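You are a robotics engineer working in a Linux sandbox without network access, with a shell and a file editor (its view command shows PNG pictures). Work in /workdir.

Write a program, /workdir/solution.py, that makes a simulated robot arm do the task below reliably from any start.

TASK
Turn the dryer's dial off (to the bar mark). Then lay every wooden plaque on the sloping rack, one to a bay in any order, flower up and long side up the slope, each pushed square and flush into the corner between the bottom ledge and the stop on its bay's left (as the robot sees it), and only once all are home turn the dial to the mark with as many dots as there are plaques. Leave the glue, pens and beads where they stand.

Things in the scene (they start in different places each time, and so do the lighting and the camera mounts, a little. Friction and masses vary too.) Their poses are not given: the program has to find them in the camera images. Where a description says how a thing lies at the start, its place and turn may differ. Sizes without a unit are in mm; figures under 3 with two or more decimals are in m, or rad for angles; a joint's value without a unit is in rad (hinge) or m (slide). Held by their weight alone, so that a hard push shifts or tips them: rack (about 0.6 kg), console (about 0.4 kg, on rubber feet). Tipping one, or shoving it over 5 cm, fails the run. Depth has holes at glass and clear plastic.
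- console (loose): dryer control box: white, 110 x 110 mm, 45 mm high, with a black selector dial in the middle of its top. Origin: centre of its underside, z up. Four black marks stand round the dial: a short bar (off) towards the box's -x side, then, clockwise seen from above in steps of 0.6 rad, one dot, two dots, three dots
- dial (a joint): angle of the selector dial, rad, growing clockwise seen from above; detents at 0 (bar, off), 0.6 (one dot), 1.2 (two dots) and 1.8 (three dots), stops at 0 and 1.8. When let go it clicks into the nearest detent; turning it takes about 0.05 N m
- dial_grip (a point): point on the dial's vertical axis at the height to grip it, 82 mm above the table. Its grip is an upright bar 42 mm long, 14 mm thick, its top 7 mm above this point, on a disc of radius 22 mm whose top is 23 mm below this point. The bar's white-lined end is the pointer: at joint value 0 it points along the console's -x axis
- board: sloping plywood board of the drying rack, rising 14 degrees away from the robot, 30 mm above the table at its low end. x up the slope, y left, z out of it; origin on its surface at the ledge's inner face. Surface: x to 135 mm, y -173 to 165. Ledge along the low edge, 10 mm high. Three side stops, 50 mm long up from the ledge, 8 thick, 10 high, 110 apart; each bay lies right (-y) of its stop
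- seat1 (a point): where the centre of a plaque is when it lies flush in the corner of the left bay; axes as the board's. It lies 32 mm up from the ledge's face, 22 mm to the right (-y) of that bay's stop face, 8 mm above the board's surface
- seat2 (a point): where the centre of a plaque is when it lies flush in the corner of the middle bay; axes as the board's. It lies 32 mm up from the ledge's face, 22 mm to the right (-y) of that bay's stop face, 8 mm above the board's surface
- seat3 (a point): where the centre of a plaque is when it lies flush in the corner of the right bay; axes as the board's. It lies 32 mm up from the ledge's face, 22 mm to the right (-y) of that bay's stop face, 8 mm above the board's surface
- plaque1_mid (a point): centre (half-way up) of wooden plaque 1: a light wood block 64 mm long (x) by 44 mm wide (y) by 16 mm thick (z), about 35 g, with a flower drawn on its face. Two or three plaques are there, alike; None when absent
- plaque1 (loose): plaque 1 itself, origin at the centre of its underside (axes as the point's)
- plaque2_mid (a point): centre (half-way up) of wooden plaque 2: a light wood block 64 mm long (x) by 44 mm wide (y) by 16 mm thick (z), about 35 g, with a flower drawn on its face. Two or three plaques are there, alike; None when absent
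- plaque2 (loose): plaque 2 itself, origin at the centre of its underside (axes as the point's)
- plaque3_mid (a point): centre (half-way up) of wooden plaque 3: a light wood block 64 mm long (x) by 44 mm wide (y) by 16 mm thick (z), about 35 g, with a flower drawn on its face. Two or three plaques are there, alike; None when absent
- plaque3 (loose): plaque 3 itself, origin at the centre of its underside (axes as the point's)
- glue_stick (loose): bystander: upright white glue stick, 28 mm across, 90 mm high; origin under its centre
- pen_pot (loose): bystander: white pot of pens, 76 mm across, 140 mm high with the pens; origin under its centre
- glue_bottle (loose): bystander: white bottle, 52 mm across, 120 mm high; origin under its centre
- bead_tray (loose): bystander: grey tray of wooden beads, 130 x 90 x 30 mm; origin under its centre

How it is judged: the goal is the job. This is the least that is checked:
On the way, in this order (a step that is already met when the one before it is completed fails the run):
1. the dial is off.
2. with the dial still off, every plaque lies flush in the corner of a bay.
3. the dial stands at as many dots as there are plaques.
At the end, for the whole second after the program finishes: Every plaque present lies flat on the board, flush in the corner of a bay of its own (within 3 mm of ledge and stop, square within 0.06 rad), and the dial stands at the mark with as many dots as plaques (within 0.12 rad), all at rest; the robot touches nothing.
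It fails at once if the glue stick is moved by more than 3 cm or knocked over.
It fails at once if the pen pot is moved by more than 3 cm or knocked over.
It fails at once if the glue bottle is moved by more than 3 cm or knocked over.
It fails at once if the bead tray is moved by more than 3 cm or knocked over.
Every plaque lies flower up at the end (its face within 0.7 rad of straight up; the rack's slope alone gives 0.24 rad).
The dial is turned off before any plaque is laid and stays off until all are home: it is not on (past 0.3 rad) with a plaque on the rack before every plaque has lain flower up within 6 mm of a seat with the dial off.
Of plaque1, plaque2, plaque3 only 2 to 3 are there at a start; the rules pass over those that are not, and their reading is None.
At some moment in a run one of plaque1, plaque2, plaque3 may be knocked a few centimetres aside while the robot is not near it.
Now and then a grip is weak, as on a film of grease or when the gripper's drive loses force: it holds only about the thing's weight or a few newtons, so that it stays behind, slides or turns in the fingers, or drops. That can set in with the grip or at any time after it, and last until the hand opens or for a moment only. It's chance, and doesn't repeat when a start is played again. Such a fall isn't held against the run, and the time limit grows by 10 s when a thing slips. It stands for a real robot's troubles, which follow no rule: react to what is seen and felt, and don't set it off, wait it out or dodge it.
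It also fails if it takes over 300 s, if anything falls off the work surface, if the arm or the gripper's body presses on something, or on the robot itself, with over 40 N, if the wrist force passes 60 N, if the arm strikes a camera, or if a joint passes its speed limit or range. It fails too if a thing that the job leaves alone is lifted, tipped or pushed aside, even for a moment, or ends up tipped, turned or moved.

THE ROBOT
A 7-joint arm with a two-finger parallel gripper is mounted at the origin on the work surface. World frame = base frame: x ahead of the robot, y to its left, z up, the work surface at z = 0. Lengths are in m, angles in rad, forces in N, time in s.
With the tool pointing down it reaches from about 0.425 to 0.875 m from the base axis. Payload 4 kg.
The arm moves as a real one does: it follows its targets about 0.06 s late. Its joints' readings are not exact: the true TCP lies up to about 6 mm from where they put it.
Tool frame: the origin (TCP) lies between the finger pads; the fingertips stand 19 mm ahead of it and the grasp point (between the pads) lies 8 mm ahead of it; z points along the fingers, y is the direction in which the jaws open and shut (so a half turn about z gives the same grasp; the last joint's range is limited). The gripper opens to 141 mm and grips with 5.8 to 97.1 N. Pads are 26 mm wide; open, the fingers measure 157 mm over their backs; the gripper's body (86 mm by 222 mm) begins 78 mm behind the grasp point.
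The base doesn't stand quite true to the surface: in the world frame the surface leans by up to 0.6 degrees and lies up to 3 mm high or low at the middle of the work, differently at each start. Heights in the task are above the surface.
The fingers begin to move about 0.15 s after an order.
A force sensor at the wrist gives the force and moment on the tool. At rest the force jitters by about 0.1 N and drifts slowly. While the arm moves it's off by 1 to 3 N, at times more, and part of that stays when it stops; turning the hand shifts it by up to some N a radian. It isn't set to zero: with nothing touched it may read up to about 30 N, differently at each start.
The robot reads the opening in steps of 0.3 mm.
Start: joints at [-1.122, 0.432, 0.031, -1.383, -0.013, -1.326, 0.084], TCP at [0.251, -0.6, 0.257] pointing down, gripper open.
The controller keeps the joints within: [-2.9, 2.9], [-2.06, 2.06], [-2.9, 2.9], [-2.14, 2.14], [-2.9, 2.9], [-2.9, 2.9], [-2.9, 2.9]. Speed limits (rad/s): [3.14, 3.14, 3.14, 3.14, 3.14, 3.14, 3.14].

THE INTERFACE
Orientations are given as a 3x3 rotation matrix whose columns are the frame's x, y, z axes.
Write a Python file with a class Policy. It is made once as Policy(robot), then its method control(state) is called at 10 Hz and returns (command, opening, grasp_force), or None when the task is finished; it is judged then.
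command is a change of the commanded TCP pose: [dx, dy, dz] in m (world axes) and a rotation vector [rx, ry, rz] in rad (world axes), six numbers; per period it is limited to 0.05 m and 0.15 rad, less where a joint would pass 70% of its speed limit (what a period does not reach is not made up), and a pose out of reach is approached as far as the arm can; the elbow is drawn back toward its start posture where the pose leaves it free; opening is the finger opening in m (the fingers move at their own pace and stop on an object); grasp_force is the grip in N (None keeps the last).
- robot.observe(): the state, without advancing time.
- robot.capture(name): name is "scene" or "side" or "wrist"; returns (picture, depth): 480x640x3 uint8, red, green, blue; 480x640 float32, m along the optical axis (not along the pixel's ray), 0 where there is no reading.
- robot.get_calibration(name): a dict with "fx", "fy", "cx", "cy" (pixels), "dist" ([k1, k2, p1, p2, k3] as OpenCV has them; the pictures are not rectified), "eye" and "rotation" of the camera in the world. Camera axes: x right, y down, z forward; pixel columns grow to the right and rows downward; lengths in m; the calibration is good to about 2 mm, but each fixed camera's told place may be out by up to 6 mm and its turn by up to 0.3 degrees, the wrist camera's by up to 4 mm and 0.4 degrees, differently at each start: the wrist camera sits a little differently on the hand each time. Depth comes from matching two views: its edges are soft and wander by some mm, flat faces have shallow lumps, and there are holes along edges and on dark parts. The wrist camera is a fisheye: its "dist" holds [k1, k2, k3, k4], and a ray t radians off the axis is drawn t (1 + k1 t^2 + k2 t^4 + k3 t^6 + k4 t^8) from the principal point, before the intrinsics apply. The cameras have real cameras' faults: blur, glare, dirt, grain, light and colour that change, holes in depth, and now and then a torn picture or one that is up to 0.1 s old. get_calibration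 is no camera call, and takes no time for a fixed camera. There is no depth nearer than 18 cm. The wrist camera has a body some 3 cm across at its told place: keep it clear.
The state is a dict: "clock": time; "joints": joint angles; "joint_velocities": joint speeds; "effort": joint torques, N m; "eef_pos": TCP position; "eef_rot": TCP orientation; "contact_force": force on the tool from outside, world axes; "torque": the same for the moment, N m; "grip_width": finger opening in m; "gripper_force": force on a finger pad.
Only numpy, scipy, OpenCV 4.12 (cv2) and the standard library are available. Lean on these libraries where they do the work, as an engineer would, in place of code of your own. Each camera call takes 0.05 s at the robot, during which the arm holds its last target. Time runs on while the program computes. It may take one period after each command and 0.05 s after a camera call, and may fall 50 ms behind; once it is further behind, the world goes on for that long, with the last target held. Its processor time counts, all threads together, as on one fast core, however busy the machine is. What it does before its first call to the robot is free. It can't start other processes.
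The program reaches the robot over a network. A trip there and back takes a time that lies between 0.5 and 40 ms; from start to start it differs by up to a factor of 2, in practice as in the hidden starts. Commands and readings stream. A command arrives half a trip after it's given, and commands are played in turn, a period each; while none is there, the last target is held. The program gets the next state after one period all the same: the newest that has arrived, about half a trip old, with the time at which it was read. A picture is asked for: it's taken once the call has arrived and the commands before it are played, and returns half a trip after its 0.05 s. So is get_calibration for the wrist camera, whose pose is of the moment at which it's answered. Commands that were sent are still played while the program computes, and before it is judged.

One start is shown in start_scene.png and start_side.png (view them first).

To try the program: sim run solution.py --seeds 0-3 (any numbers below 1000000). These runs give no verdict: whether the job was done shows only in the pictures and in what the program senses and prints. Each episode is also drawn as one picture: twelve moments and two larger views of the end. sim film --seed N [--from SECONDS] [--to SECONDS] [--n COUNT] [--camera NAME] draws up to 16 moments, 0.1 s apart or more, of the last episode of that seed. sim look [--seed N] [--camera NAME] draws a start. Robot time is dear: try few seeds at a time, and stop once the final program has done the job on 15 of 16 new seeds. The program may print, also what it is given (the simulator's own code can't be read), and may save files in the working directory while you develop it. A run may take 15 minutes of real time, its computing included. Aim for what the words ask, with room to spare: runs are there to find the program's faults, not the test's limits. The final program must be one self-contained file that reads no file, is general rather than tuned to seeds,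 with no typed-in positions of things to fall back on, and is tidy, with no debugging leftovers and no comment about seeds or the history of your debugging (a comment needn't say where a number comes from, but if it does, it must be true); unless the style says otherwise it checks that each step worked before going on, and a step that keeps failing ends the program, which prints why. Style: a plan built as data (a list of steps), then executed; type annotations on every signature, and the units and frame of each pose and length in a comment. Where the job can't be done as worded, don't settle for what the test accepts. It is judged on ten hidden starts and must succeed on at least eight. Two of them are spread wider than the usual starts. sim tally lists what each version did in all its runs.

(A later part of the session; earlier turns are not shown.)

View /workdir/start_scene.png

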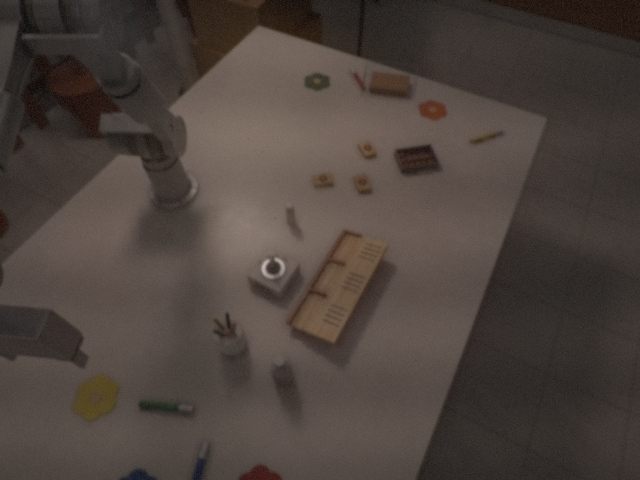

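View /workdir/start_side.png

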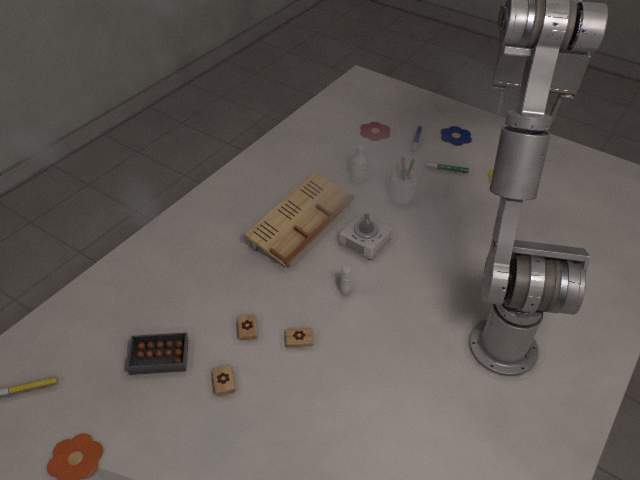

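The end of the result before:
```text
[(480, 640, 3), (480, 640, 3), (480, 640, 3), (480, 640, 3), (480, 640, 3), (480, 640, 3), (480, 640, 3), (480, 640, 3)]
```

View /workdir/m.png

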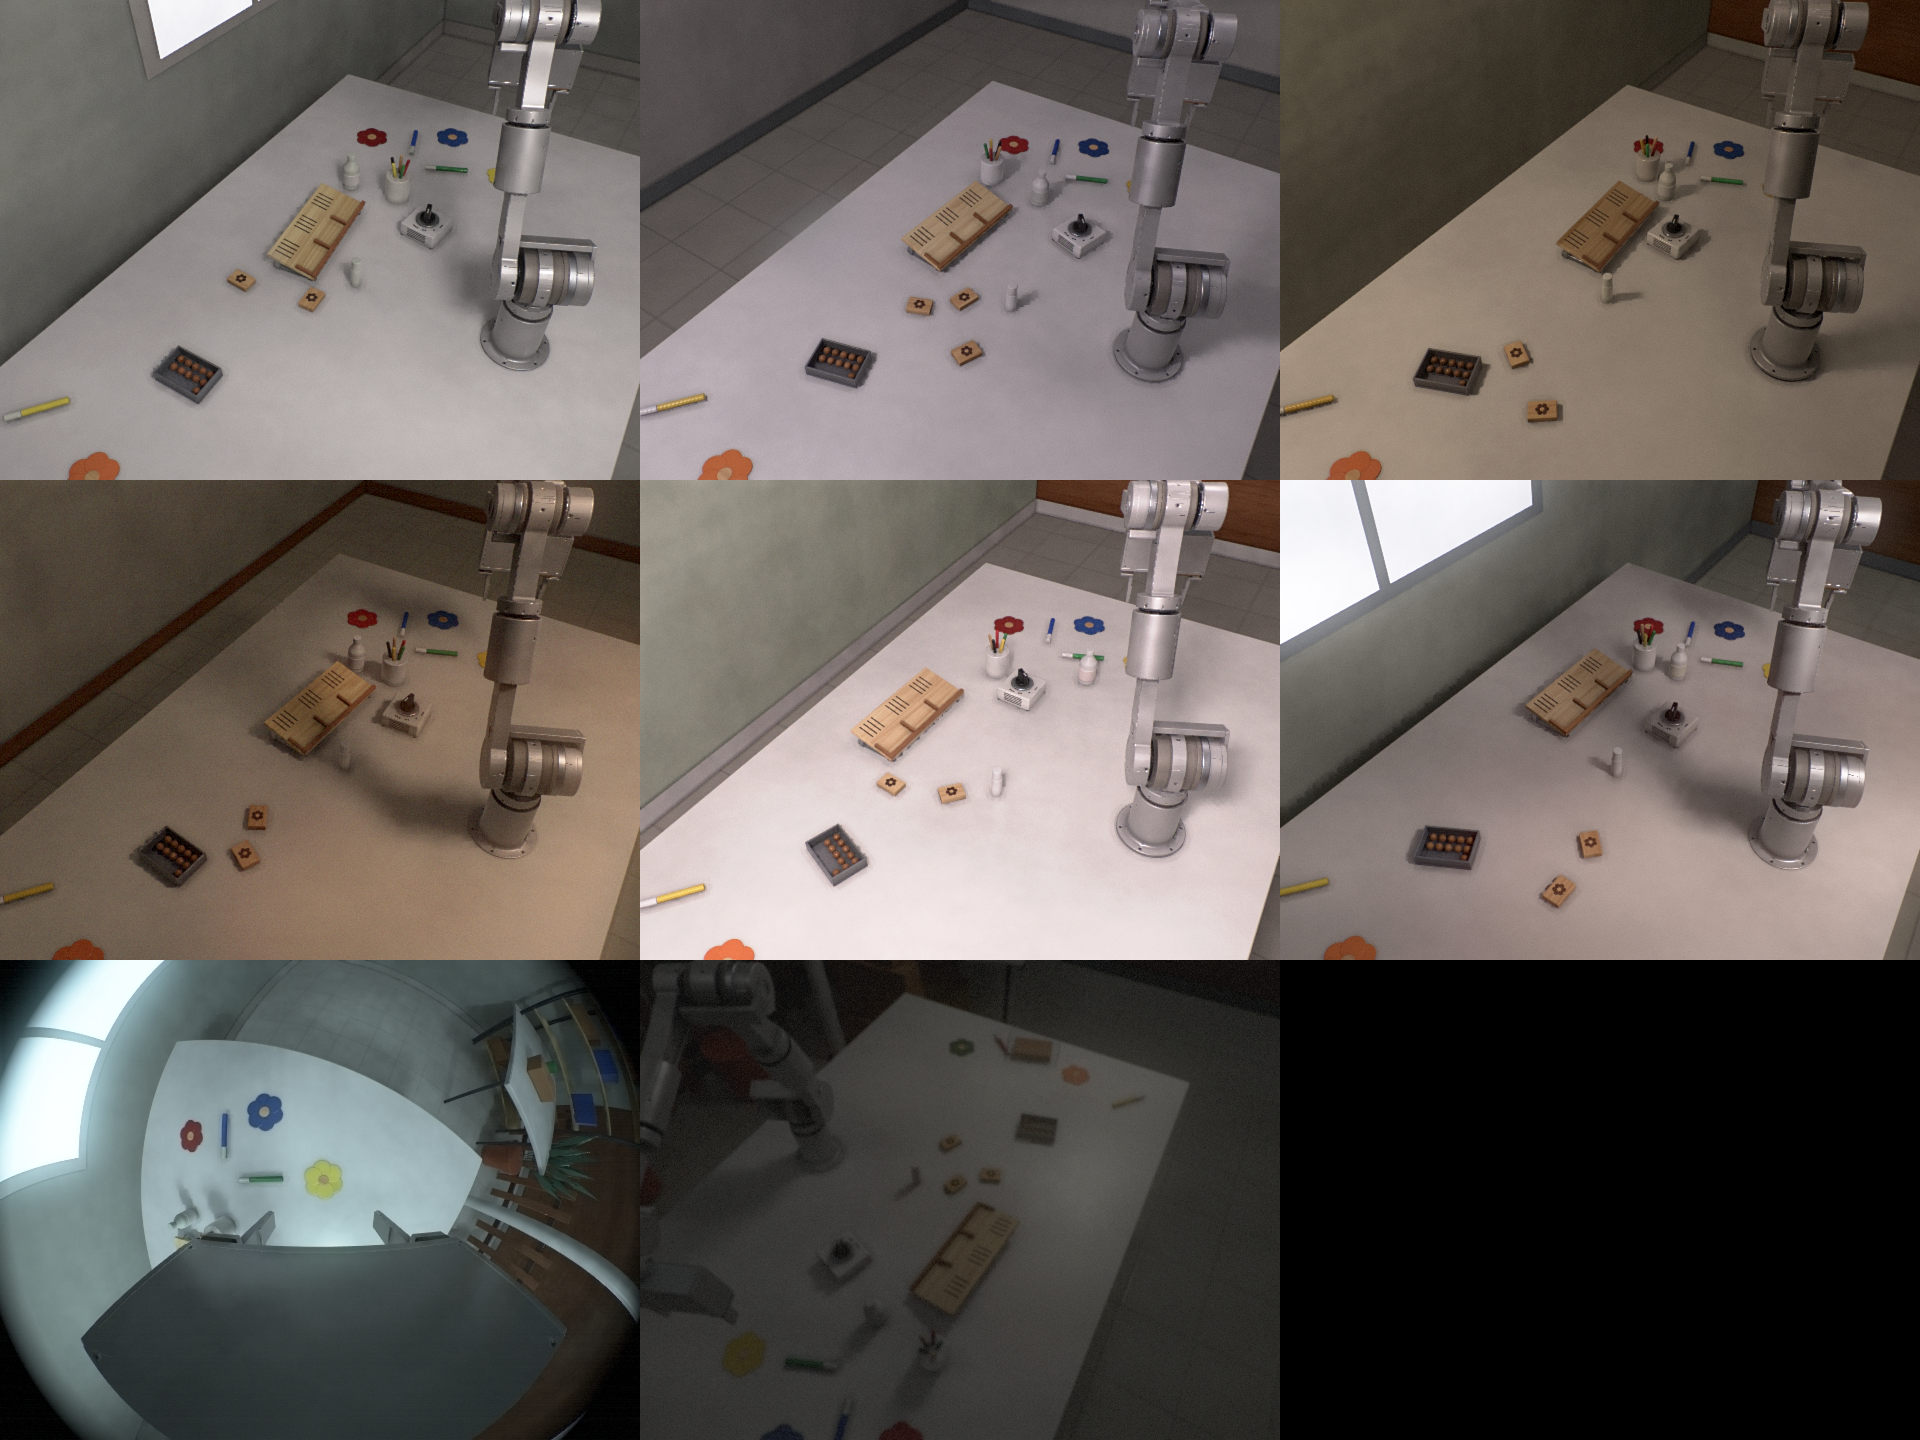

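```bash
mkdir -p /workdir/d; cd /workdir; cat > probe1.py <<'E'
import numpy as np, pickle, time
from scipy.spatial.transform import Rotation as Ro
np.set_printoptions(precision=4,suppress=True,linewidth=150)
class Policy:
    def __init__(s,robot):
        s.r=robot; s.g=s.run(); s.data=[]; s.w=0.141
    def control(s,st):
        s.st=st
        try: return next(s.g)
        except StopIteration: return None
    def cap(s,n):
        im,d=s.r.capture(n); c=s.r.get_calibration(n)
        s.data.append(dict(n=n,im=im,d=d,c=c,st=s.r.observe()))
    def go(s,p,R):
        p=np.array(p); dp=p-s.p; rv=Ro.from_matrix(R@s.R.T).as_rotvec()
        n=int(max(np.linalg.norm(dp)/0.02,np.linalg.norm(rv)/0.08,1)*1.5)+1
        u=np.linspace(0,1,n+1); u=u*u*(3-2*u)
        for k in np.diff(u): yield np.r_[dp*k,rv*k],s.w,20
        s.p=p; s.R=R
        for k in range(5): yield np.zeros(6),s.w,20
        print(round(s.st['clock'],1),'p',p,s.st['eef_pos']-p,Ro.from_matrix(s.st['eef_rot']@R.T).as_rotvec(),'q',s.st['joints'],'F',s.st['contact_force'])
    def run(s):
        s.p=np.array(s.st['eef_pos']); s.R=np.array(s.st['eef_rot']); R0=s.R.copy()
        print(s.st)
        for n in ['scene','side','side','wrist']:
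            s.cap(n); print(n,s.data[-1]['c'])
        def Rz(a): return Ro.from_rotvec([0,0,a]).as_matrix()
        a0=np.arctan2(R0[1,0],R0[0,0]); print('yaw0',a0)
        D=np.diag([1.,-1,-1])
        # rotate with the base
        yield from s.go([0.45,-0.3,0.25],Rz(a0+0.6)@D); s.cap('wrist')
        for p in [[0.45,-0.15,0.22],[0.55,0,0.22],[0.55,0,0.14],[0.45,0.3,0.22],[0.45,0.3,0.14]]:
            yield from s.go(p,Rz(a0+1.17)@D); s.cap('wrist')
        s.cap('side'); s.cap('scene')
        import os
        pickle.dump(s.data,open('d/p1_%d.pkl'%len([f for f in os.listdir('d') if f.startswith('p1_')]),'wb'))
E
sim run probe1.py --seeds 2; ls d
```

```text
seed 2: ran (14.37 s)
  peaks (forces smoothed over 0.04 s; joint_speed as a share of its limit): {'wrist_N': 2.2, 'joint_speed': 0.14}
  printed:
    {'clock': 0.0, 'joints': array([-1.1192,  0.4325,  0.0342, -1.3882, -0.0098, -1.3248,  0.0859]), 'joint_velocities': array([ 0.0035,  0.    ,  0.0007, -0.0008,  0.0002,  0.0008, -0.0005]), 'effort': array([ -0.1923, -43.7479,  -1.8728,  14.7672,  -1.2133,  -0.1086,   0.0047]), 'eef_pos': array([ 0.2545, -0.5963,  0.255 ]), 'eef_rot': array([[ 0.3886, -0.9214,  0.0025],
           [-0.9214, -0.3886,  0.0055],
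           [-0.004 , -0.0045, -1.    ]]), 'contact_force': array([ -0.3199,  -3.0485, -11.9512]), 'torque': array([ 0.0793, -0.1749,  0.0417]), 'gripper_force': 0.0, 'grip_width': 0.140616}
    scene {'fx': 429.8, 'fy': 429.6, 'cx': 320.5, 'cy': 239.9, 'dist': array([-0.028 ,  0.0185,  0.    ,  0.    ,  0.    ]), 'eye': array([ 0.8824, -0.5833,  1.1222]), 'rotation': array([[ 0.8743,  0.3994, -0.2757],
           [ 0.4852, -0.7293,  0.4824],
           [-0.0084, -0.5556, -0.8314]])}
    side {'fx': 610.0, 'fy': 610.0, 'cx': 319.6, 'cy': 251.1, 'dist': array([0.0198, 0.    , 0.    , 0.    , 0.    ]), 'eye': array([-0.1044,  1.0024,  1.2277]), 'rotation': array([[-0.8333, -0.3849,  0.3968],
           [-0.5528,  0.5847, -0.5937],
           [-0.0035, -0.7141, -0.7   ]])}
    side {'fx': 610.0, 'fy': 610.0, 'cx': 319.6, 'cy': 251.1, 'dist': array([0.0198, 0.    , 0.    , 0.    , 0.    ]), 'eye': array([-0.1044,  1.0024,  1.2277]), 'rotation': array([[-0.8333, -0.3849,  0.3968],
           [-0.5528,  0.5847, -0.5937],
           [-0.0035, -0.7141, -0.7   ]])}
    wrist {'fx': 152.5, 'fy': 152.2, 'cx': 320.5, 'cy': 237.15, 'dist': array([ 0.1013, -0.0175,  0.    ,  0.    ]), 'eye': array([ 0.2934, -0.6715,  0.4318]), 'rotation': array([[-0.9211, -0.3764, -0.0995],
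           [-0.3893,  0.8868,  0.249 ],
           [-0.0055,  0.2681, -0.9634]])}
    yaw0 -1.1716357106193882
    3.5 p [ 0.45 -0.3   0.25] [-0.0052 -0.003   0.0028] [-0.006   0.0004 -0.0035] q [-0.5974  0.2116  0.1106 -1.6996 -0.0304 -1.2293  0.096 ] F [  0.0088  -2.6872 -11.6489]
    5.3 p [ 0.45 -0.15  0.22] [-0.0056 -0.0032  0.0025] [-0.0046 -0.003  -0.0032] q [-0.3335  0.1067  0.1166 -1.8999 -0.018  -1.1318 -0.2051] F [ -0.5937  -1.8823 -12.038 ]
    7.3 p [0.55 0.   0.22] [-0.0038 -0.0038  0.0025] [-0.0051 -0.0042 -0.0039] q [-0.0166  0.2452  0.1231 -1.7294 -0.0385 -1.1653  0.1235] F [ -0.5213  -2.038  -11.6382]
    8.5 p [0.55 0.   0.14] [-0.0046 -0.0035  0.002 ] [-0.0047 -0.003  -0.0033] q [ 0.0375  0.3285  0.0587 -1.8215 -0.0286 -0.9897  0.1137] F [ -0.553   -2.3666 -12.1351]
    11.6 p [0.45 0.3  0.22] [-0.0038 -0.0036  0.0024] [-0.0049 -0.0042 -0.0037] q [ 0.6107  0.234   0.0836 -1.7449 -0.0281 -1.1635  0.7085] F [ -0.6446  -1.9876 -11.7628]
    12.8 p [0.45 0.3  0.14] [-0.0042 -0.0037  0.0023] [-0.0048 -0.0037 -0.0033] q [ 0.6547  0.3171  0.0314 -1.8386 -0.019  -0.9864  0.6999] F [ -0.5089  -2.1663 -11.6941]
seed 2 drawn, picture: /workdir/pics/film_1_2.png
1 run
p1_0.pkl
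```

```bash
cd /workdir; cat > v1.py <<'E'
import pickle,cv2,numpy as np,sys
np.set_printoptions(precision=4,suppress=True,linewidth=150)
D=pickle.load(open('d/p1_0.pkl','rb'))
def rays(c,fish):
    u,v=np.meshgrid(np.arange(640.),np.arange(480.))
    K=np.array([[c['fx'],0,c['cx']],[0,c['fy'],c['cy']],[0,0,1]])
    p=np.stack([u,v],-1).reshape(-1,1,2)
    x=(cv2.fisheye.undistortPoints(p,K,c['dist']) if fish else cv2.undistortPoints(p,K,c['dist'])).reshape(480,640,2)
    return np.dstack([x,np.ones((480,640))])
out=[]
for i in [0,1,5,6,7,9]:
    e=D[i];c=e['c']
    P=rays(c,e['n']=='wrist')*e['d'][...,None]@c['rotation'].T+c['eye']
    h=cv2.applyColorMap(np.clip((P[...,2]+0.02)/0.1*255,0,255).astype('u1'),cv2.COLORMAP_TURBO); h[e['d']==0]=0
    out.append(np.vstack([e['im'][...,::-1],h]))
for e in D:
    if e['n']=='wrist':
        R=e['st']['eef_rot'];print(R.T@(e['c']['eye']-e['st']['eef_pos']),(R.T@e['c']['rotation']).ravel())
cv2.imwrite('m.png',np.hstack(out[:3]));cv2.imwrite('m2.png',np.hstack(out[3:]))
E
python3 v1.py
```

View /workdir/m.png

View /workdir/m2.png

```text
[ 0.0837 -0.0071 -0.177 ] [ 0.0003 -0.9645 -0.2642  1.      0.0005 -0.0009  0.001  -0.2642  0.9645]
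[ 0.0837 -0.0071 -0.177 ] [ 0.0003 -0.9645 -0.2642  1.      0.0005 -0.0009  0.001  -0.2642  0.9645]
[ 0.0837 -0.0071 -0.177 ] [ 0.0003 -0.9645 -0.2642  1.      0.0005 -0.0009  0.001  -0.2642  0.9645]
[ 0.0837 -0.0071 -0.177 ] [ 0.0003 -0.9645 -0.2642  1.      0.0005 -0.0009  0.001  -0.2642  0.9645]
[ 0.0837 -0.0071 -0.177 ] [ 0.0003 -0.9645 -0.2642  1.      0.0005 -0.0009  0.001  -0.2642  0.9645]
[ 0.0837 -0.0071 -0.177 ] [ 0.0002 -0.9645 -0.2642  1.      0.0005 -0.0009  0.001  -0.2642  0.9645]
[ 0.0837 -0.0071 -0.177 ] [ 0.0003 -0.9645 -0.2642  1.      0.0005 -0.0009  0.001  -0.2642  0.9645]
```

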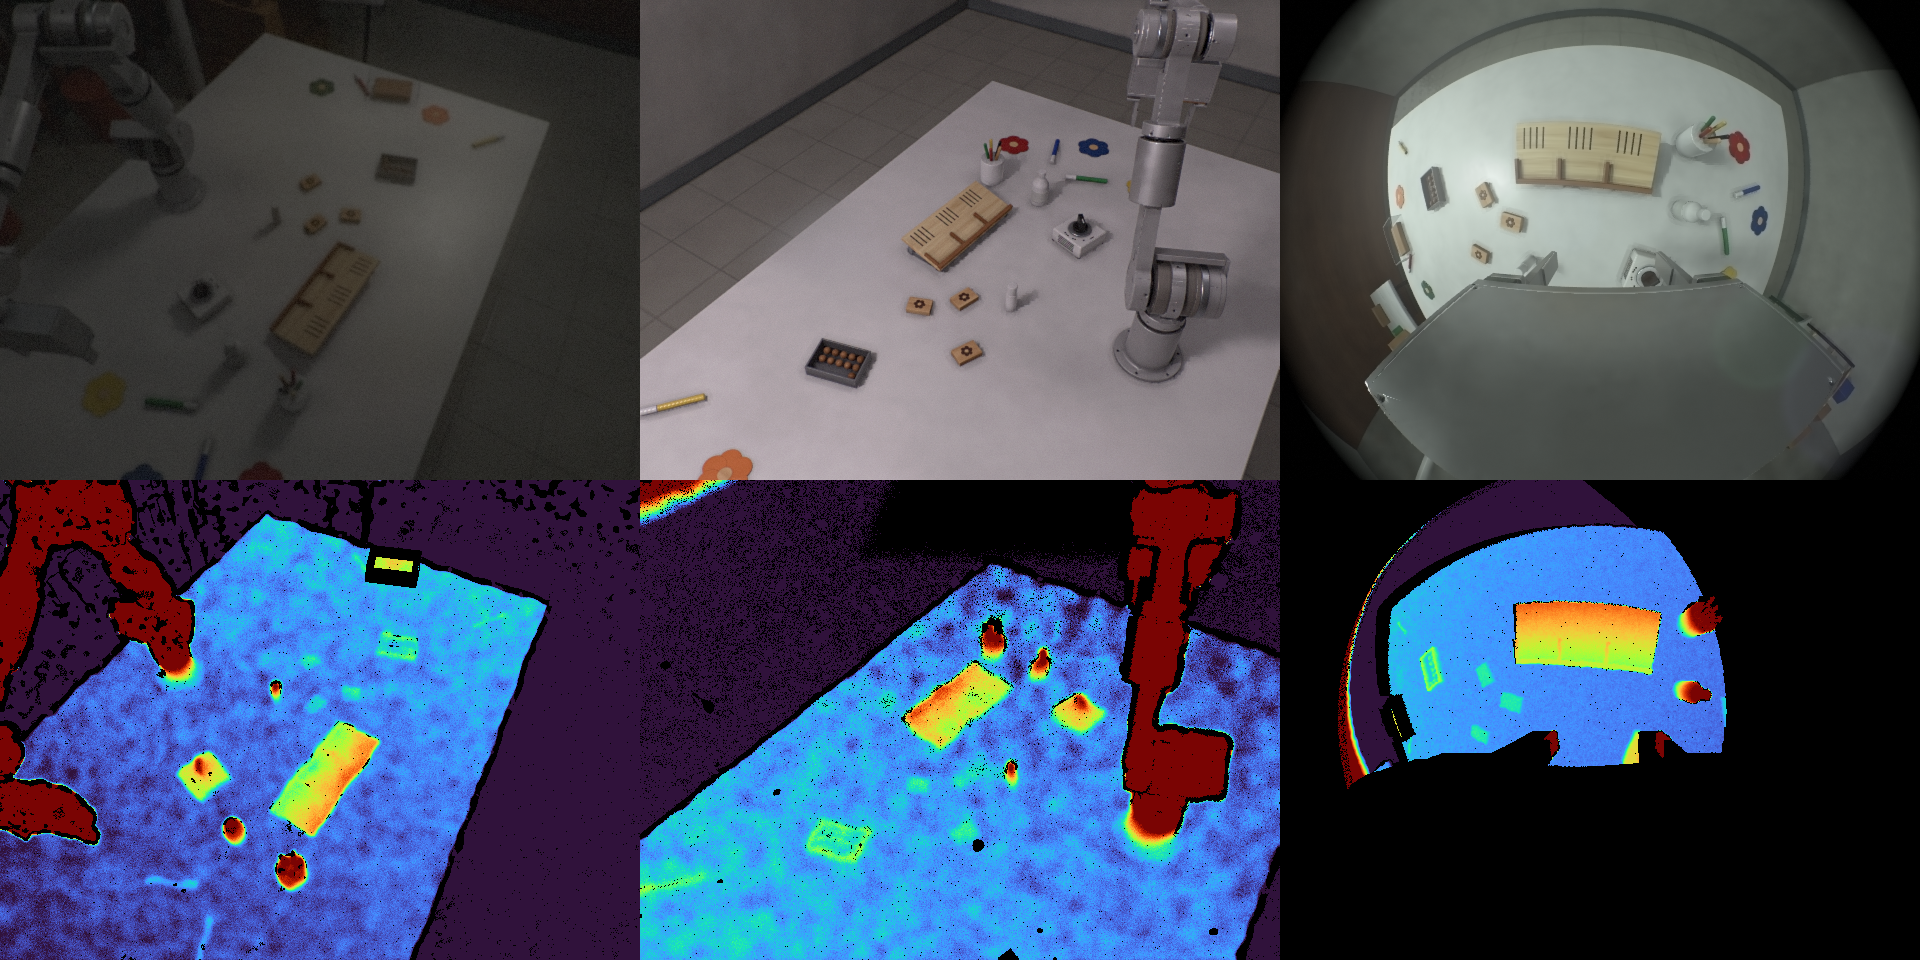

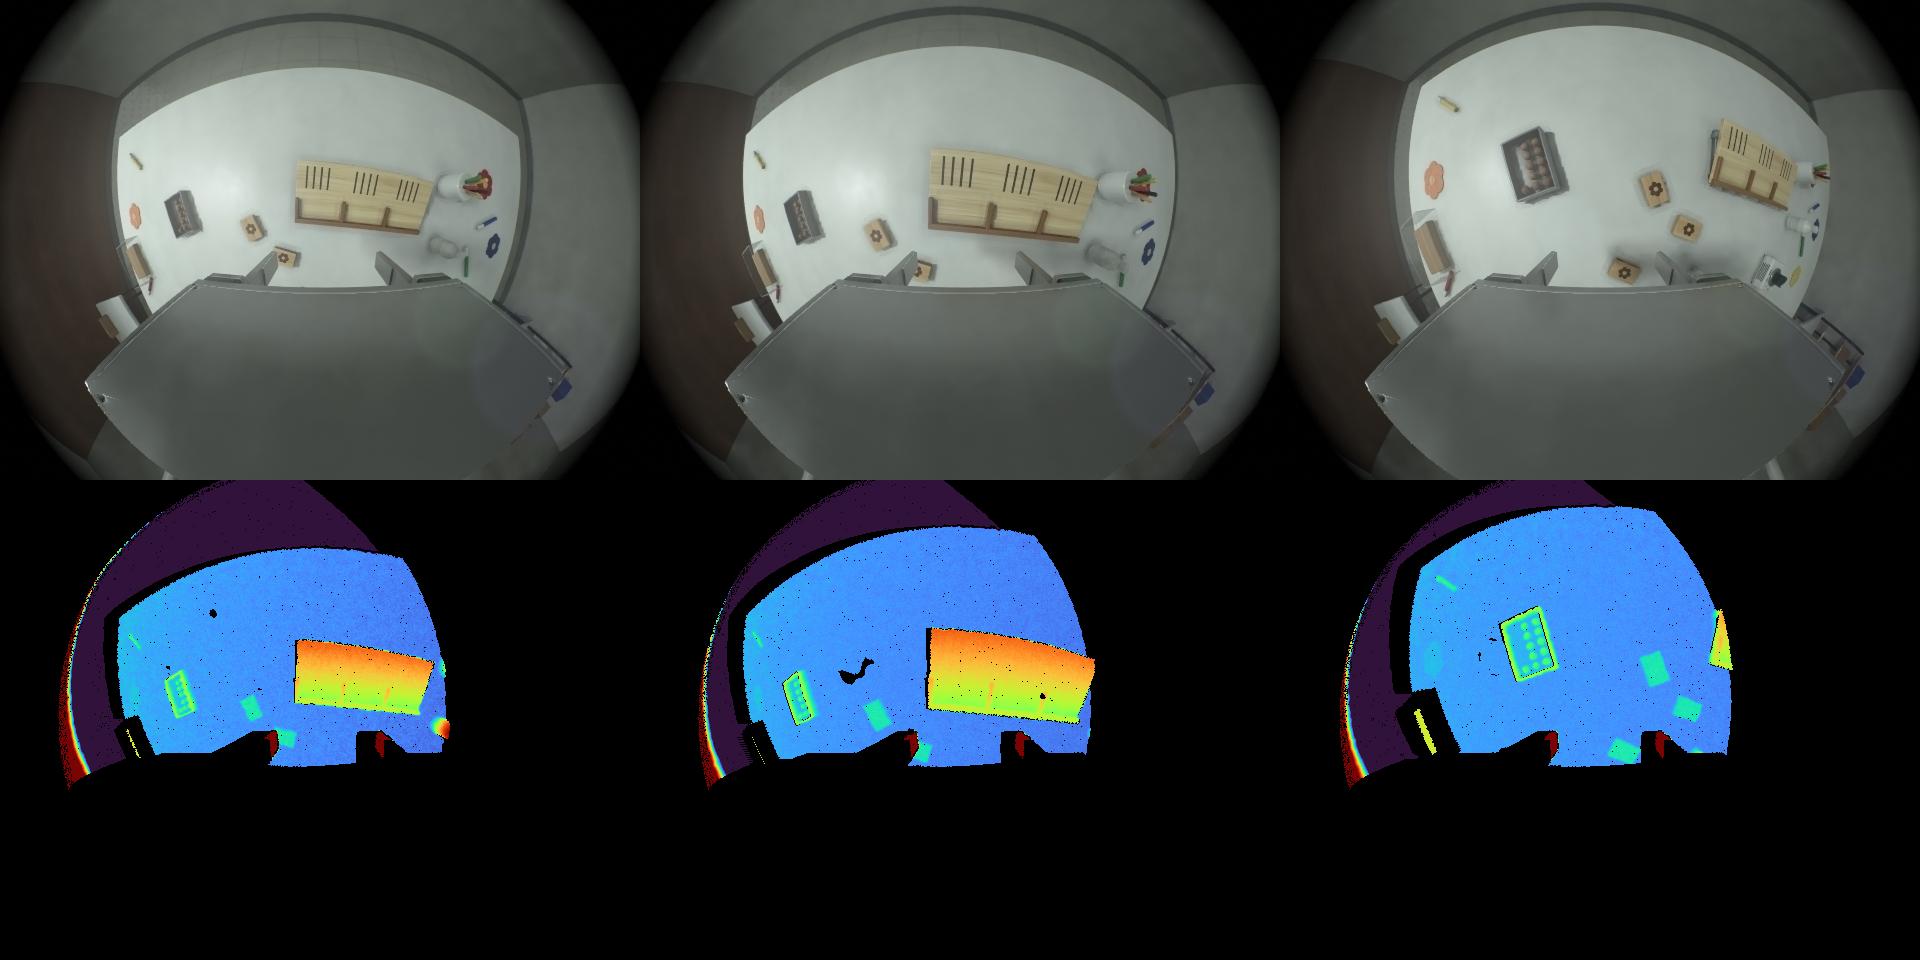

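```bash
cd /workdir; cat > lib0.py <<'E'
import pickle,cv2,numpy as np,sys
np.set_printoptions(precision=4,suppress=True,linewidth=150)
def Km(c): return np.array([[c['fx'],0,c['cx']],[0,c['fy'],c['cy']],[0,0,1]])
def cloud(e):
    c=e['c'];u,v=np.meshgrid(np.arange(640.),np.arange(480.))
    x=cv2.fisheye.undistortPoints(np.stack([u,v],-1).reshape(-1,1,2),Km(c),c['dist']).reshape(480,640,2)
    return np.dstack([x,np.ones((480,640))])*e['d'][...,None]@c['rotation'].T+c['eye']
def proj(e,P):
    c=e['c'];X=(P-c['eye'])@c['rotation']
    return cv2.fisheye.projectPoints(X.reshape(-1,1,3),np.zeros(3),np.zeros(3),Km(c),c['dist'])[0].reshape(P.shape[:-1]+(2,)).astype('f4')
def ortho(e,o,R,hx,hy,res):
    x,y=np.meshgrid(np.arange(hx,-hx,-res),np.arange(hy,-hy,-res),indexing='ij')
    P=o+x[...,None]*R[:,0]+y[...,None]*R[:,1]
    return cv2.remap(e['im'],proj(e,P),None,cv2.INTER_CUBIC)[...,::-1]
E
cat > v2.py <<'E'
from lib0 import *
D=pickle.load(open('d/p1_0.pkl','rb'))
out=[]
for i in [4,5,9]:
    o=ortho(D[i],np.array([0.6,0,0.03]),np.eye(3),0.3,0.5,0.001).copy()
    for k in range(0,1000,100): o[:,k]=255;o[min(k,599)]=255
    out.append(o)
    P=cloud(D[i])[D[i]['d']>0]; P=P[(abs(P[:,2])<.012)&(np.linalg.norm(P[:,:2]-D[i]['c']['eye'][:2],axis=1)<.35)]
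    A=np.c_[P[:,:2]-[.55,0],np.ones(len(P))]; m=np.ones(len(P),bool)
    for k in range(4):
        w=np.linalg.lstsq(A[m],P[m,2])[0]; r=P[:,2]-A@w; m=abs(r)<2.5*r[m].std()
    print(w,r[m].std())
cv2.imwrite('m.png',np.vstack(out))
E
python3 v2.py
```

View /workdir/m.png

```text
[ 0.0029  0.0073 -0.0024] 0.0012938119813301673
[ 0.0031  0.0079 -0.002 ] 0.0011377369482566996
[ 0.0002  0.0062 -0.0029] 0.0009100877211056911
```

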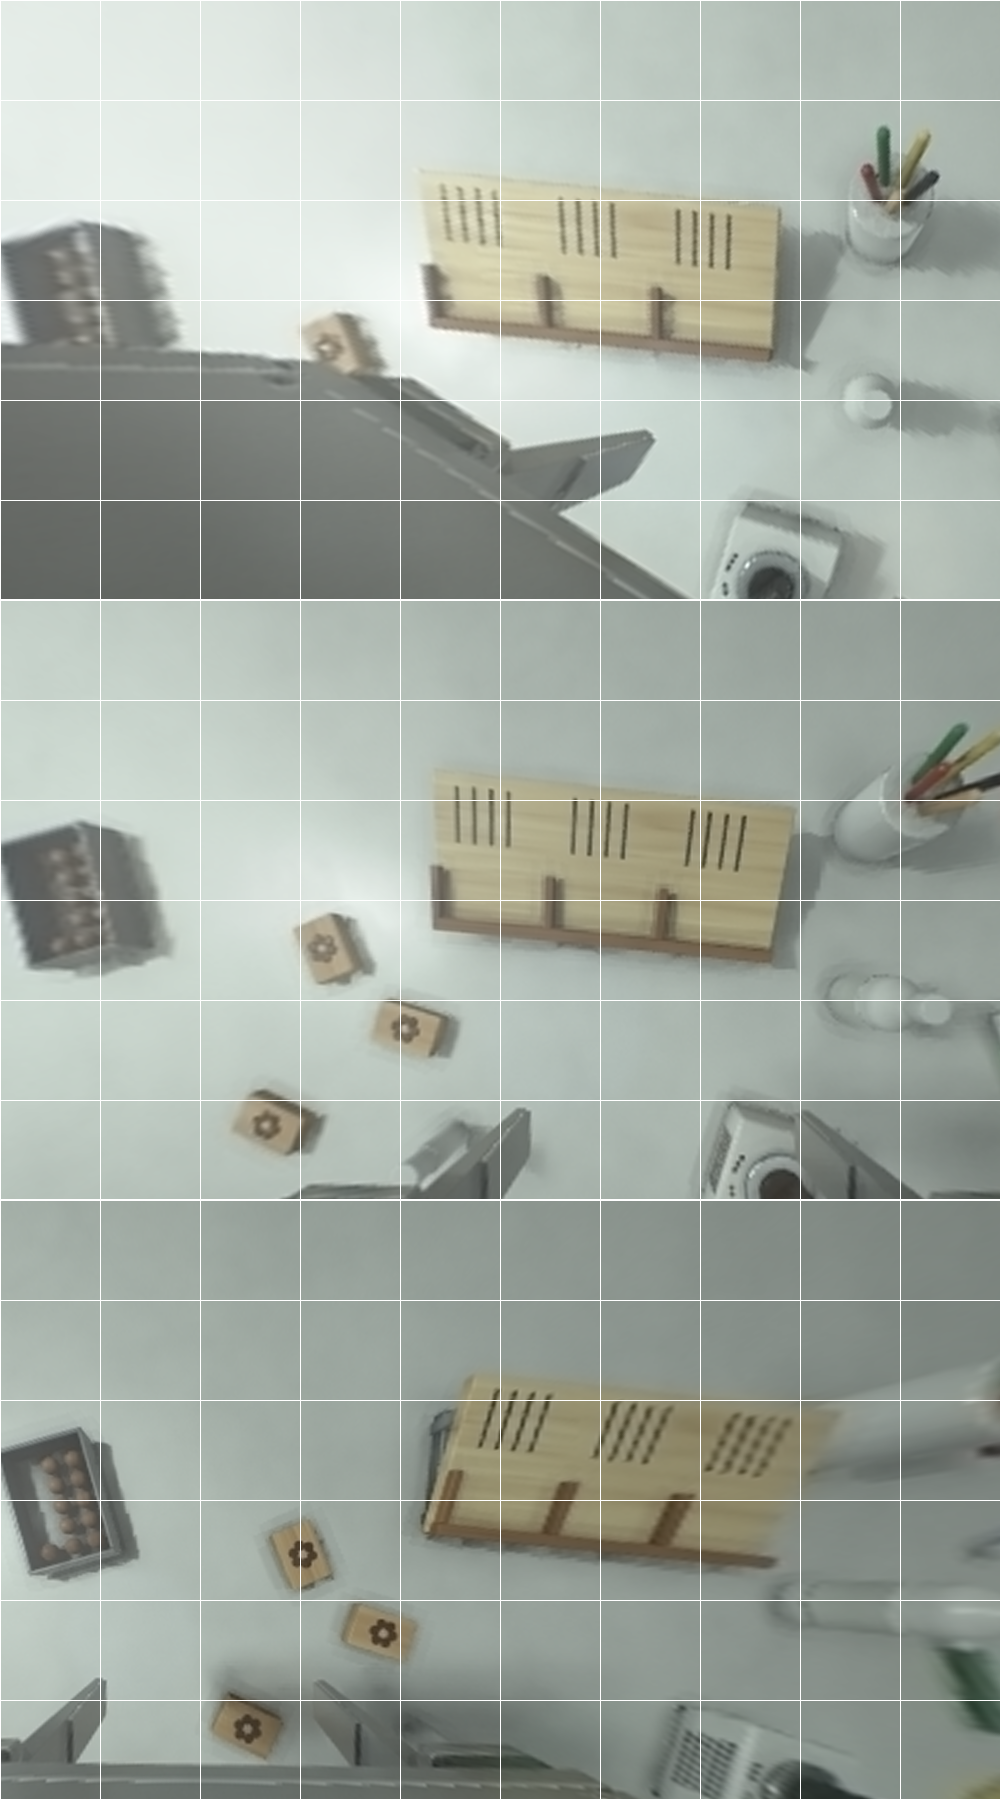

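```bash
cd /workdir; python3 - <<'E'
s=open('probe1.py').read()
s=s[:s.index("    def run(s):")]+'''    def run(s):
        s.p=np.array([0.251,-0.6,0.257]); s.R=Ro.from_rotvec([0,0,-1.175]).as_matrix()@np.diag([1.,-1,-1])
        def Rz(a,t=0): return Ro.from_euler('ZY',[a,-t]).as_matrix()@np.diag([1.,-1,-1])
        yield from s.go([0.34,-0.26,0.22],Rz(-0.65)); s.cap('wrist')
        for a in [-0.65,-2.22,0.92]:
            yield from s.go([0.34,-0.26,0.125],Rz(a)); s.cap('wrist')
        yield from s.go([0.34,-0.26,0.22],Rz(-0.1))
        yield from s.go([0.58,-0.1,0.2],Rz(-0.1))
        yield from s.go([0.58,-0.1,0.11],Rz(-0.1)); s.cap('wrist')
        yield from s.go([0.57,-0.1,0.10],Rz(-0.1,0.244)); s.cap('wrist')
        yield from s.go([0.58,0.0,0.10],Rz(-0.1,0.244)); s.cap('wrist')
        yield from s.go([0.55,0.195,0.12],Rz(0.3)); s.cap('wrist')
        yield from s.go([0.55,0.195,0.06],Rz(0.3)); s.cap('wrist')
        s.w=0.06
        yield from s.go([0.55,0.29,0.06],Rz(0.3)); s.cap('wrist')
        yield from s.go([0.55,0.29,0.028],Rz(0.3))
        for d in [[0,.001,0],[0,-.001,0],[.0005,0,0],[-.0005,0,0],[0,0,0]]:
            for k in range(6):
                yield np.r_[d,0,0,0],s.w,20
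                print(d,s.st['eef_pos'],s.st['contact_force'])
        f0=s.st['contact_force'].copy(); z=0.028
        for k in range(50):
            z-=0.0004
            yield np.r_[0,0,-0.0004,0,0,0],s.w,20
            f=s.st['contact_force']-f0
            print(round(z,4),s.st['eef_pos'],f)
            if f[2]>5: break
        for k in range(6):
            yield np.zeros(6),s.w,20
            print(s.st['eef_pos'],s.st['contact_force']-f0)
        s.p[2]=z
        yield from s.go([0.55,0.29,0.06],Rz(0.3))
        s.w=0
        for k in range(10):
            yield np.zeros(6),s.w,6
            print(s.st['grip_width'],s.st['gripper_force'])
        s.cap('wrist')
        pickle.dump(s.data,open('d/p2.pkl','wb'))
'''
open('probe2.py','w').write(s)
E
sim run probe2.py --seeds 2
cat > v3.py <<'E'
from lib0 import *
D=pickle.load(open('d/p2.pkl','rb'))
o=[cv2.resize(e['im'][130:310,200:440,::-1],None,fx=2.6,fy=2.6,interpolation=cv2.INTER_CUBIC) for e in D[1:]]
o=o[:7]+o[8:]
cv2.imwrite('m.png',np.vstack([np.hstack(o[i:i+3]) for i in (0,3,6)]))
E
python3 v3.py
```

View /workdir/m.png

```text
seed 2: ran (38.83 s)
  peaks (forces smoothed over 0.04 s; joint_speed as a share of its limit): {'wrist_N': 7.26, 'joint_speed': 0.34}
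  printed:
    3.2 p [ 0.34 -0.26  0.22] [-0.0019  0.0011  0.0003] [ 0.0004  0.001  -0.0008] q [-0.6016  0.0365  0.063  -1.9827 -0.0028 -1.1236  0.1134] F [ -0.4039  -2.5945 -11.9347]
    4.6 p [ 0.34  -0.26   0.125] [-0.0008  0.0005  0.0002] [0.0001 0.0003 0.    ] q [-0.5211  0.1626 -0.0217 -2.0951  0.0045 -0.8842  0.1046] F [ -0.146   -2.6555 -11.6784]
    8.2 p [ 0.34  -0.26   0.125] [-0.0004  0.0003  0.0005] [ 0.      0.     -0.0004] q [-0.3147  0.2063 -0.2531 -2.0554  0.0662 -0.8874  1.6159] F [ -0.954   -3.5254 -11.8326]
    14.7 p [ 0.34  -0.26   0.125] [-0.0016  0.001   0.0008] [0.0003 0.0004 0.0002] q [-0.5082  0.1624 -0.036  -2.094   0.0076 -0.8858 -1.4688] F [ -0.9948  -1.5516 -11.8235]
    17.3 p [ 0.34 -0.26  0.22] [-0.0005  0.0003  0.0004] [ 0.0001  0.     -0.0013] q [-0.4088  0.0691 -0.1379 -1.9502  0.0106 -1.1231 -0.4496] F [ -0.409   -2.2062 -12.0828]
    20.0 p [ 0.58 -0.1   0.2 ] [-0.0003  0.0002  0.0005] [-0.0007 -0.      0.0002] q [-0.1174  0.3529  0.0378 -1.6361 -0.015  -1.1528  0.024 ] F [ -0.5865  -2.2486 -12.073 ]
    21.2 p [ 0.58 -0.1   0.11] [-0.0001  0.0002  0.0008] [-0.0002 -0.0012  0.    ] q [-0.0963  0.4432  0.0098 -1.7328 -0.0052 -0.9644  0.0155] F [ -0.5805  -2.159  -11.6321]
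    22.3 p [ 0.57 -0.1   0.1 ] [-0.0016  0.0003 -0.0006] [ 0.0002  0.003  -0.0001] q [-0.0496  0.3324 -0.0478 -1.9704  0.0245 -0.5982 -0.0114] F [ -0.4895  -2.1454 -11.7873]
    23.7 p [0.58 0.   0.1 ] [-0.0003 -0.0003  0.0006] [-0.0009 -0.0005 -0.0001] q [ 0.1848  0.3415 -0.0876 -1.9672 -0.0376 -0.595   0.2344] F [ -0.7508  -2.2798 -11.493 ]
    25.8 p [0.55  0.195 0.12 ] [-0.0003  0.0003  0.0005] [ 0.0002 -0.0002  0.0001] q [ 0.3804  0.4171  0.0569 -1.7451 -0.0276 -0.9799  0.1477] F [ -0.6587  -2.0376 -12.1188]
    26.9 p [0.55  0.195 0.06 ] [-0.0005  0.0002  0.0006] [ 0.0002 -0.0005  0.0001] q [ 0.4042  0.4936  0.0259 -1.791  -0.0163 -0.8567  0.1376] F [ -1.1301  -2.2743 -11.9401]
    28.3 p [0.55 0.29 0.06] [-0.0002  0.      0.0005] [-0.0004 -0.0002 -0.    ] q [ 0.5428  0.5522  0.0281 -1.6883 -0.0194 -0.9014  0.2787] F [ -0.7704  -1.9974 -11.8091]
    29.2 p [0.55  0.29  0.028] [-0.0001  0.0005  0.0003] [ 0.0006 -0.001   0.0001] q [ 0.5515  0.5948  0.0161 -1.7064 -0.0122 -0.8393  0.273 ] F [ -0.5007  -2.1625 -11.8209]
    [0, 0.001, 0] [0.5498 0.2905 0.0284] [ -0.6304  -2.3147 -11.9447]
    [0, 0.001, 0] [0.5493 0.2912 0.0283] [ -0.625   -2.2242 -11.5381]
    [0, 0.001, 0] [0.5482 0.2917 0.0278] [ -0.9772  -2.1313 -12.0525]
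    [0, 0.001, 0] [0.5486 0.2929 0.028 ] [ -0.4552  -2.2051 -11.9937]
    [0, 0.001, 0] [0.5492 0.2943 0.0282] [ -0.9538  -1.7513 -11.7984]
    [0, 0.001, 0] [0.5494 0.2954 0.0283] [ -0.8421  -1.9309 -11.8339]
    [0, -0.001, 0] [0.5494 0.2962 0.0284] [ -0.9451  -1.7082 -12.2207]
    [0, -0.001, 0] [0.5497 0.2954 0.0284] [ -1.291   -2.4403 -11.7659]
    [0, -0.001, 0] [0.5498 0.295  0.0285] [ -0.8468  -2.0504 -11.9794]
    [0, -0.001, 0] [0.55   0.2944 0.0285] [ -1.0822  -1.713  -11.9592]
    [0, -0.001, 0] [0.55   0.2932 0.0283] [ -0.4115  -1.9473 -12.0643]
    [0, -0.001, 0] [0.5496 0.2916 0.0276] [ -0.6478  -1.8592 -12.0201]
    [0.0005, 0, 0] [0.5495 0.2903 0.0272] [ -0.9715  -2.1635 -12.0088]
    [0.0005, 0, 0] [0.5496 0.2899 0.0272] [ -1.03    -1.9553 -12.2578]
    [0.0005, 0, 0] [0.5497 0.2897 0.0273] [ -1.1191  -2.2126 -12.0451]
    [0.0005, 0, 0] [0.5498 0.2894 0.0273] [ -0.7268  -2.0893 -11.841 ]
    [0.0005, 0, 0] [0.5506 0.2895 0.0277] [ -0.7672  -2.2738 -12.0806]
    [0.0005, 0, 0] [0.552  0.2901 0.0286] [ -0.3739  -2.1254 -12.0342]
    [-0.0005, 0, 0] [0.5527 0.2902 0.0291] [ -0.3735  -1.9705 -11.7597]
    [-0.0005, 0, 0] [0.5527 0.2899 0.0291] [ -0.8733  -1.9689 -11.9579]
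    [-0.0005, 0, 0] [0.5527 0.2897 0.0291] [ -0.5979  -2.3994 -11.962 ]
    [-0.0005, 0, 0] [0.5524 0.2901 0.0292] [ -0.8873  -2.0403 -11.8768]
    [-0.0005, 0, 0] [0.552  0.2905 0.0291] [ -0.3082  -2.0384 -11.8233]
    [-0.0005, 0, 0] [0.5507 0.2903 0.0285] [ -0.8786  -2.1888 -11.8467]
    [0, 0, 0] [0.5497 0.2902 0.028 ] [ -0.8487  -1.9576 -12.0748]
    [0, 0, 0] [0.5496 0.2902 0.0279] [ -0.5139  -2.0588 -11.8689]
    [0, 0, 0] [0.5495 0.2902 0.0278] [ -0.6493  -1.9348 -12.05  ]
    [0, 0, 0] [0.5494 0.2902 0.0278] [ -0.8587  -1.9237 -11.9238]
    [0, 0, 0] [0.5495 0.2902 0.0281] [ -0.9325  -1.892  -12.0924]
    [0, 0, 0] [0.5495 0.2902 0.0283] [ -0.6618  -1.9    -11.9361]
    0.0276 [0.5496 0.2902 0.0284] [-0.0173  0.2059 -0.1426]
    0.0272 [0.5498 0.2904 0.0284] [0.0588 0.0203 0.0131]
    0.0268 [0.55   0.2905 0.0284] [0.1086 0.044  0.0242]
    0.0264 [0.5499 0.2904 0.0283] [-0.1292 -0.1521  0.052 ]
    0.026 [0.55   0.2905 0.0282] [-0.2038 -0.0626 -0.0493]
    0.0256 [0.5501 0.2906 0.0282] [-0.2079 -0.2703 -0.0146]
    0.0252 [0.5502 0.2907 0.028 ] [-0.4974 -0.1449  0.34  ]
    0.0248 [0.5501 0.2906 0.0271] [-0.3149 -0.0126  0.1552]
    0.0244 [0.5498 0.2904 0.0261] [-0.2833 -0.0765 -0.2286]
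    0.024 [0.5497 0.2903 0.0252] [-0.1922 -0.0939 -0.0639]
    0.0236 [0.5496 0.2903 0.0246] [-0.2837  0.1582 -0.1961]
    0.0232 [0.5496 0.2903 0.0241] [-0.0028 -0.2763  0.1245]
    0.0228 [0.5496 0.2903 0.0236] [-0.0985 -0.1481  0.1763]
    0.0224 [0.5496 0.2903 0.0232] [-0.2751 -0.0302  0.2047]
    0.022 [0.5496 0.2903 0.0228] [-0.3092 -0.062   0.1394]
    0.0216 [0.5496 0.2902 0.0224] [-0.1867 -0.0973 -0.0522]
    0.0212 [0.5496 0.2903 0.022 ] [-0.3484 -0.2627 -0.0281]
    0.0208 [0.5496 0.2903 0.0216] [-0.0981 -0.2959  0.2586]
    0.0204 [0.5496 0.2903 0.0212] [-0.0382  0.0047  0.2312]
    0.02 [0.5496 0.2903 0.0208] [ 0.1493  0.105  -0.0896]
    0.0196 [0.5496 0.2902 0.0204] [ 0.0616 -0.0914  0.126 ]
    0.0192 [0.5496 0.2902 0.02  ] [-0.4528  0.178   0.0337]
    0.0188 [0.5496 0.2902 0.0196] [ 0.2723 -0.1566 -0.0459]
    0.0184 [0.5496 0.2903 0.0192] [-0.1822  0.0079 -0.0268]
    0.018 [0.5496 0.2902 0.0188] [-0.4207 -0.2802  1.7954]
    0.0176 [0.5497 0.2903 0.0188] [-0.4198 -0.2567  3.6494]
    0.0172 [0.5497 0.2903 0.0188] [-0.668  -0.004   6.2087]
    [0.5497 0.2903 0.0187] [-0.9348 -0.0763  7.1717]
    [0.5497 0.2902 0.0187] [-0.9486 -0.1057  7.2614]
    [0.5497 0.2902 0.0188] [-0.4256 -0.2783  7.1725]
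    [0.5497 0.2902 0.0187] [-0.3796 -0.0106  6.9122]
    [0.5497 0.2902 0.0187] [-0.7101  0.0247  6.6538]
    [0.5497 0.2902 0.0188] [-0.5039 -0.1295  6.7023]
    36.4 p [0.55 0.29 0.06] [-0.0008  0.0003  0.    ] [ 0.0002  0.0008 -0.0006] q [ 0.5729  0.5601 -0.0139 -1.6796  0.0102 -0.9026  0.2554] F [ -1.0029  -2.0705 -11.8492]
    0.059976 0.0
    0.058968 0.0
    0.04788 0.0
    0.034272 0.0
    0.019908 0.0
    0.005796 0.0
    0.0007559999999999999 0.0
    0.000504 0.0
    0.000504 0.0
    0.000504 0.0
seed 2 drawn, picture: /workdir/pics/film_2_2.png
1 run
```

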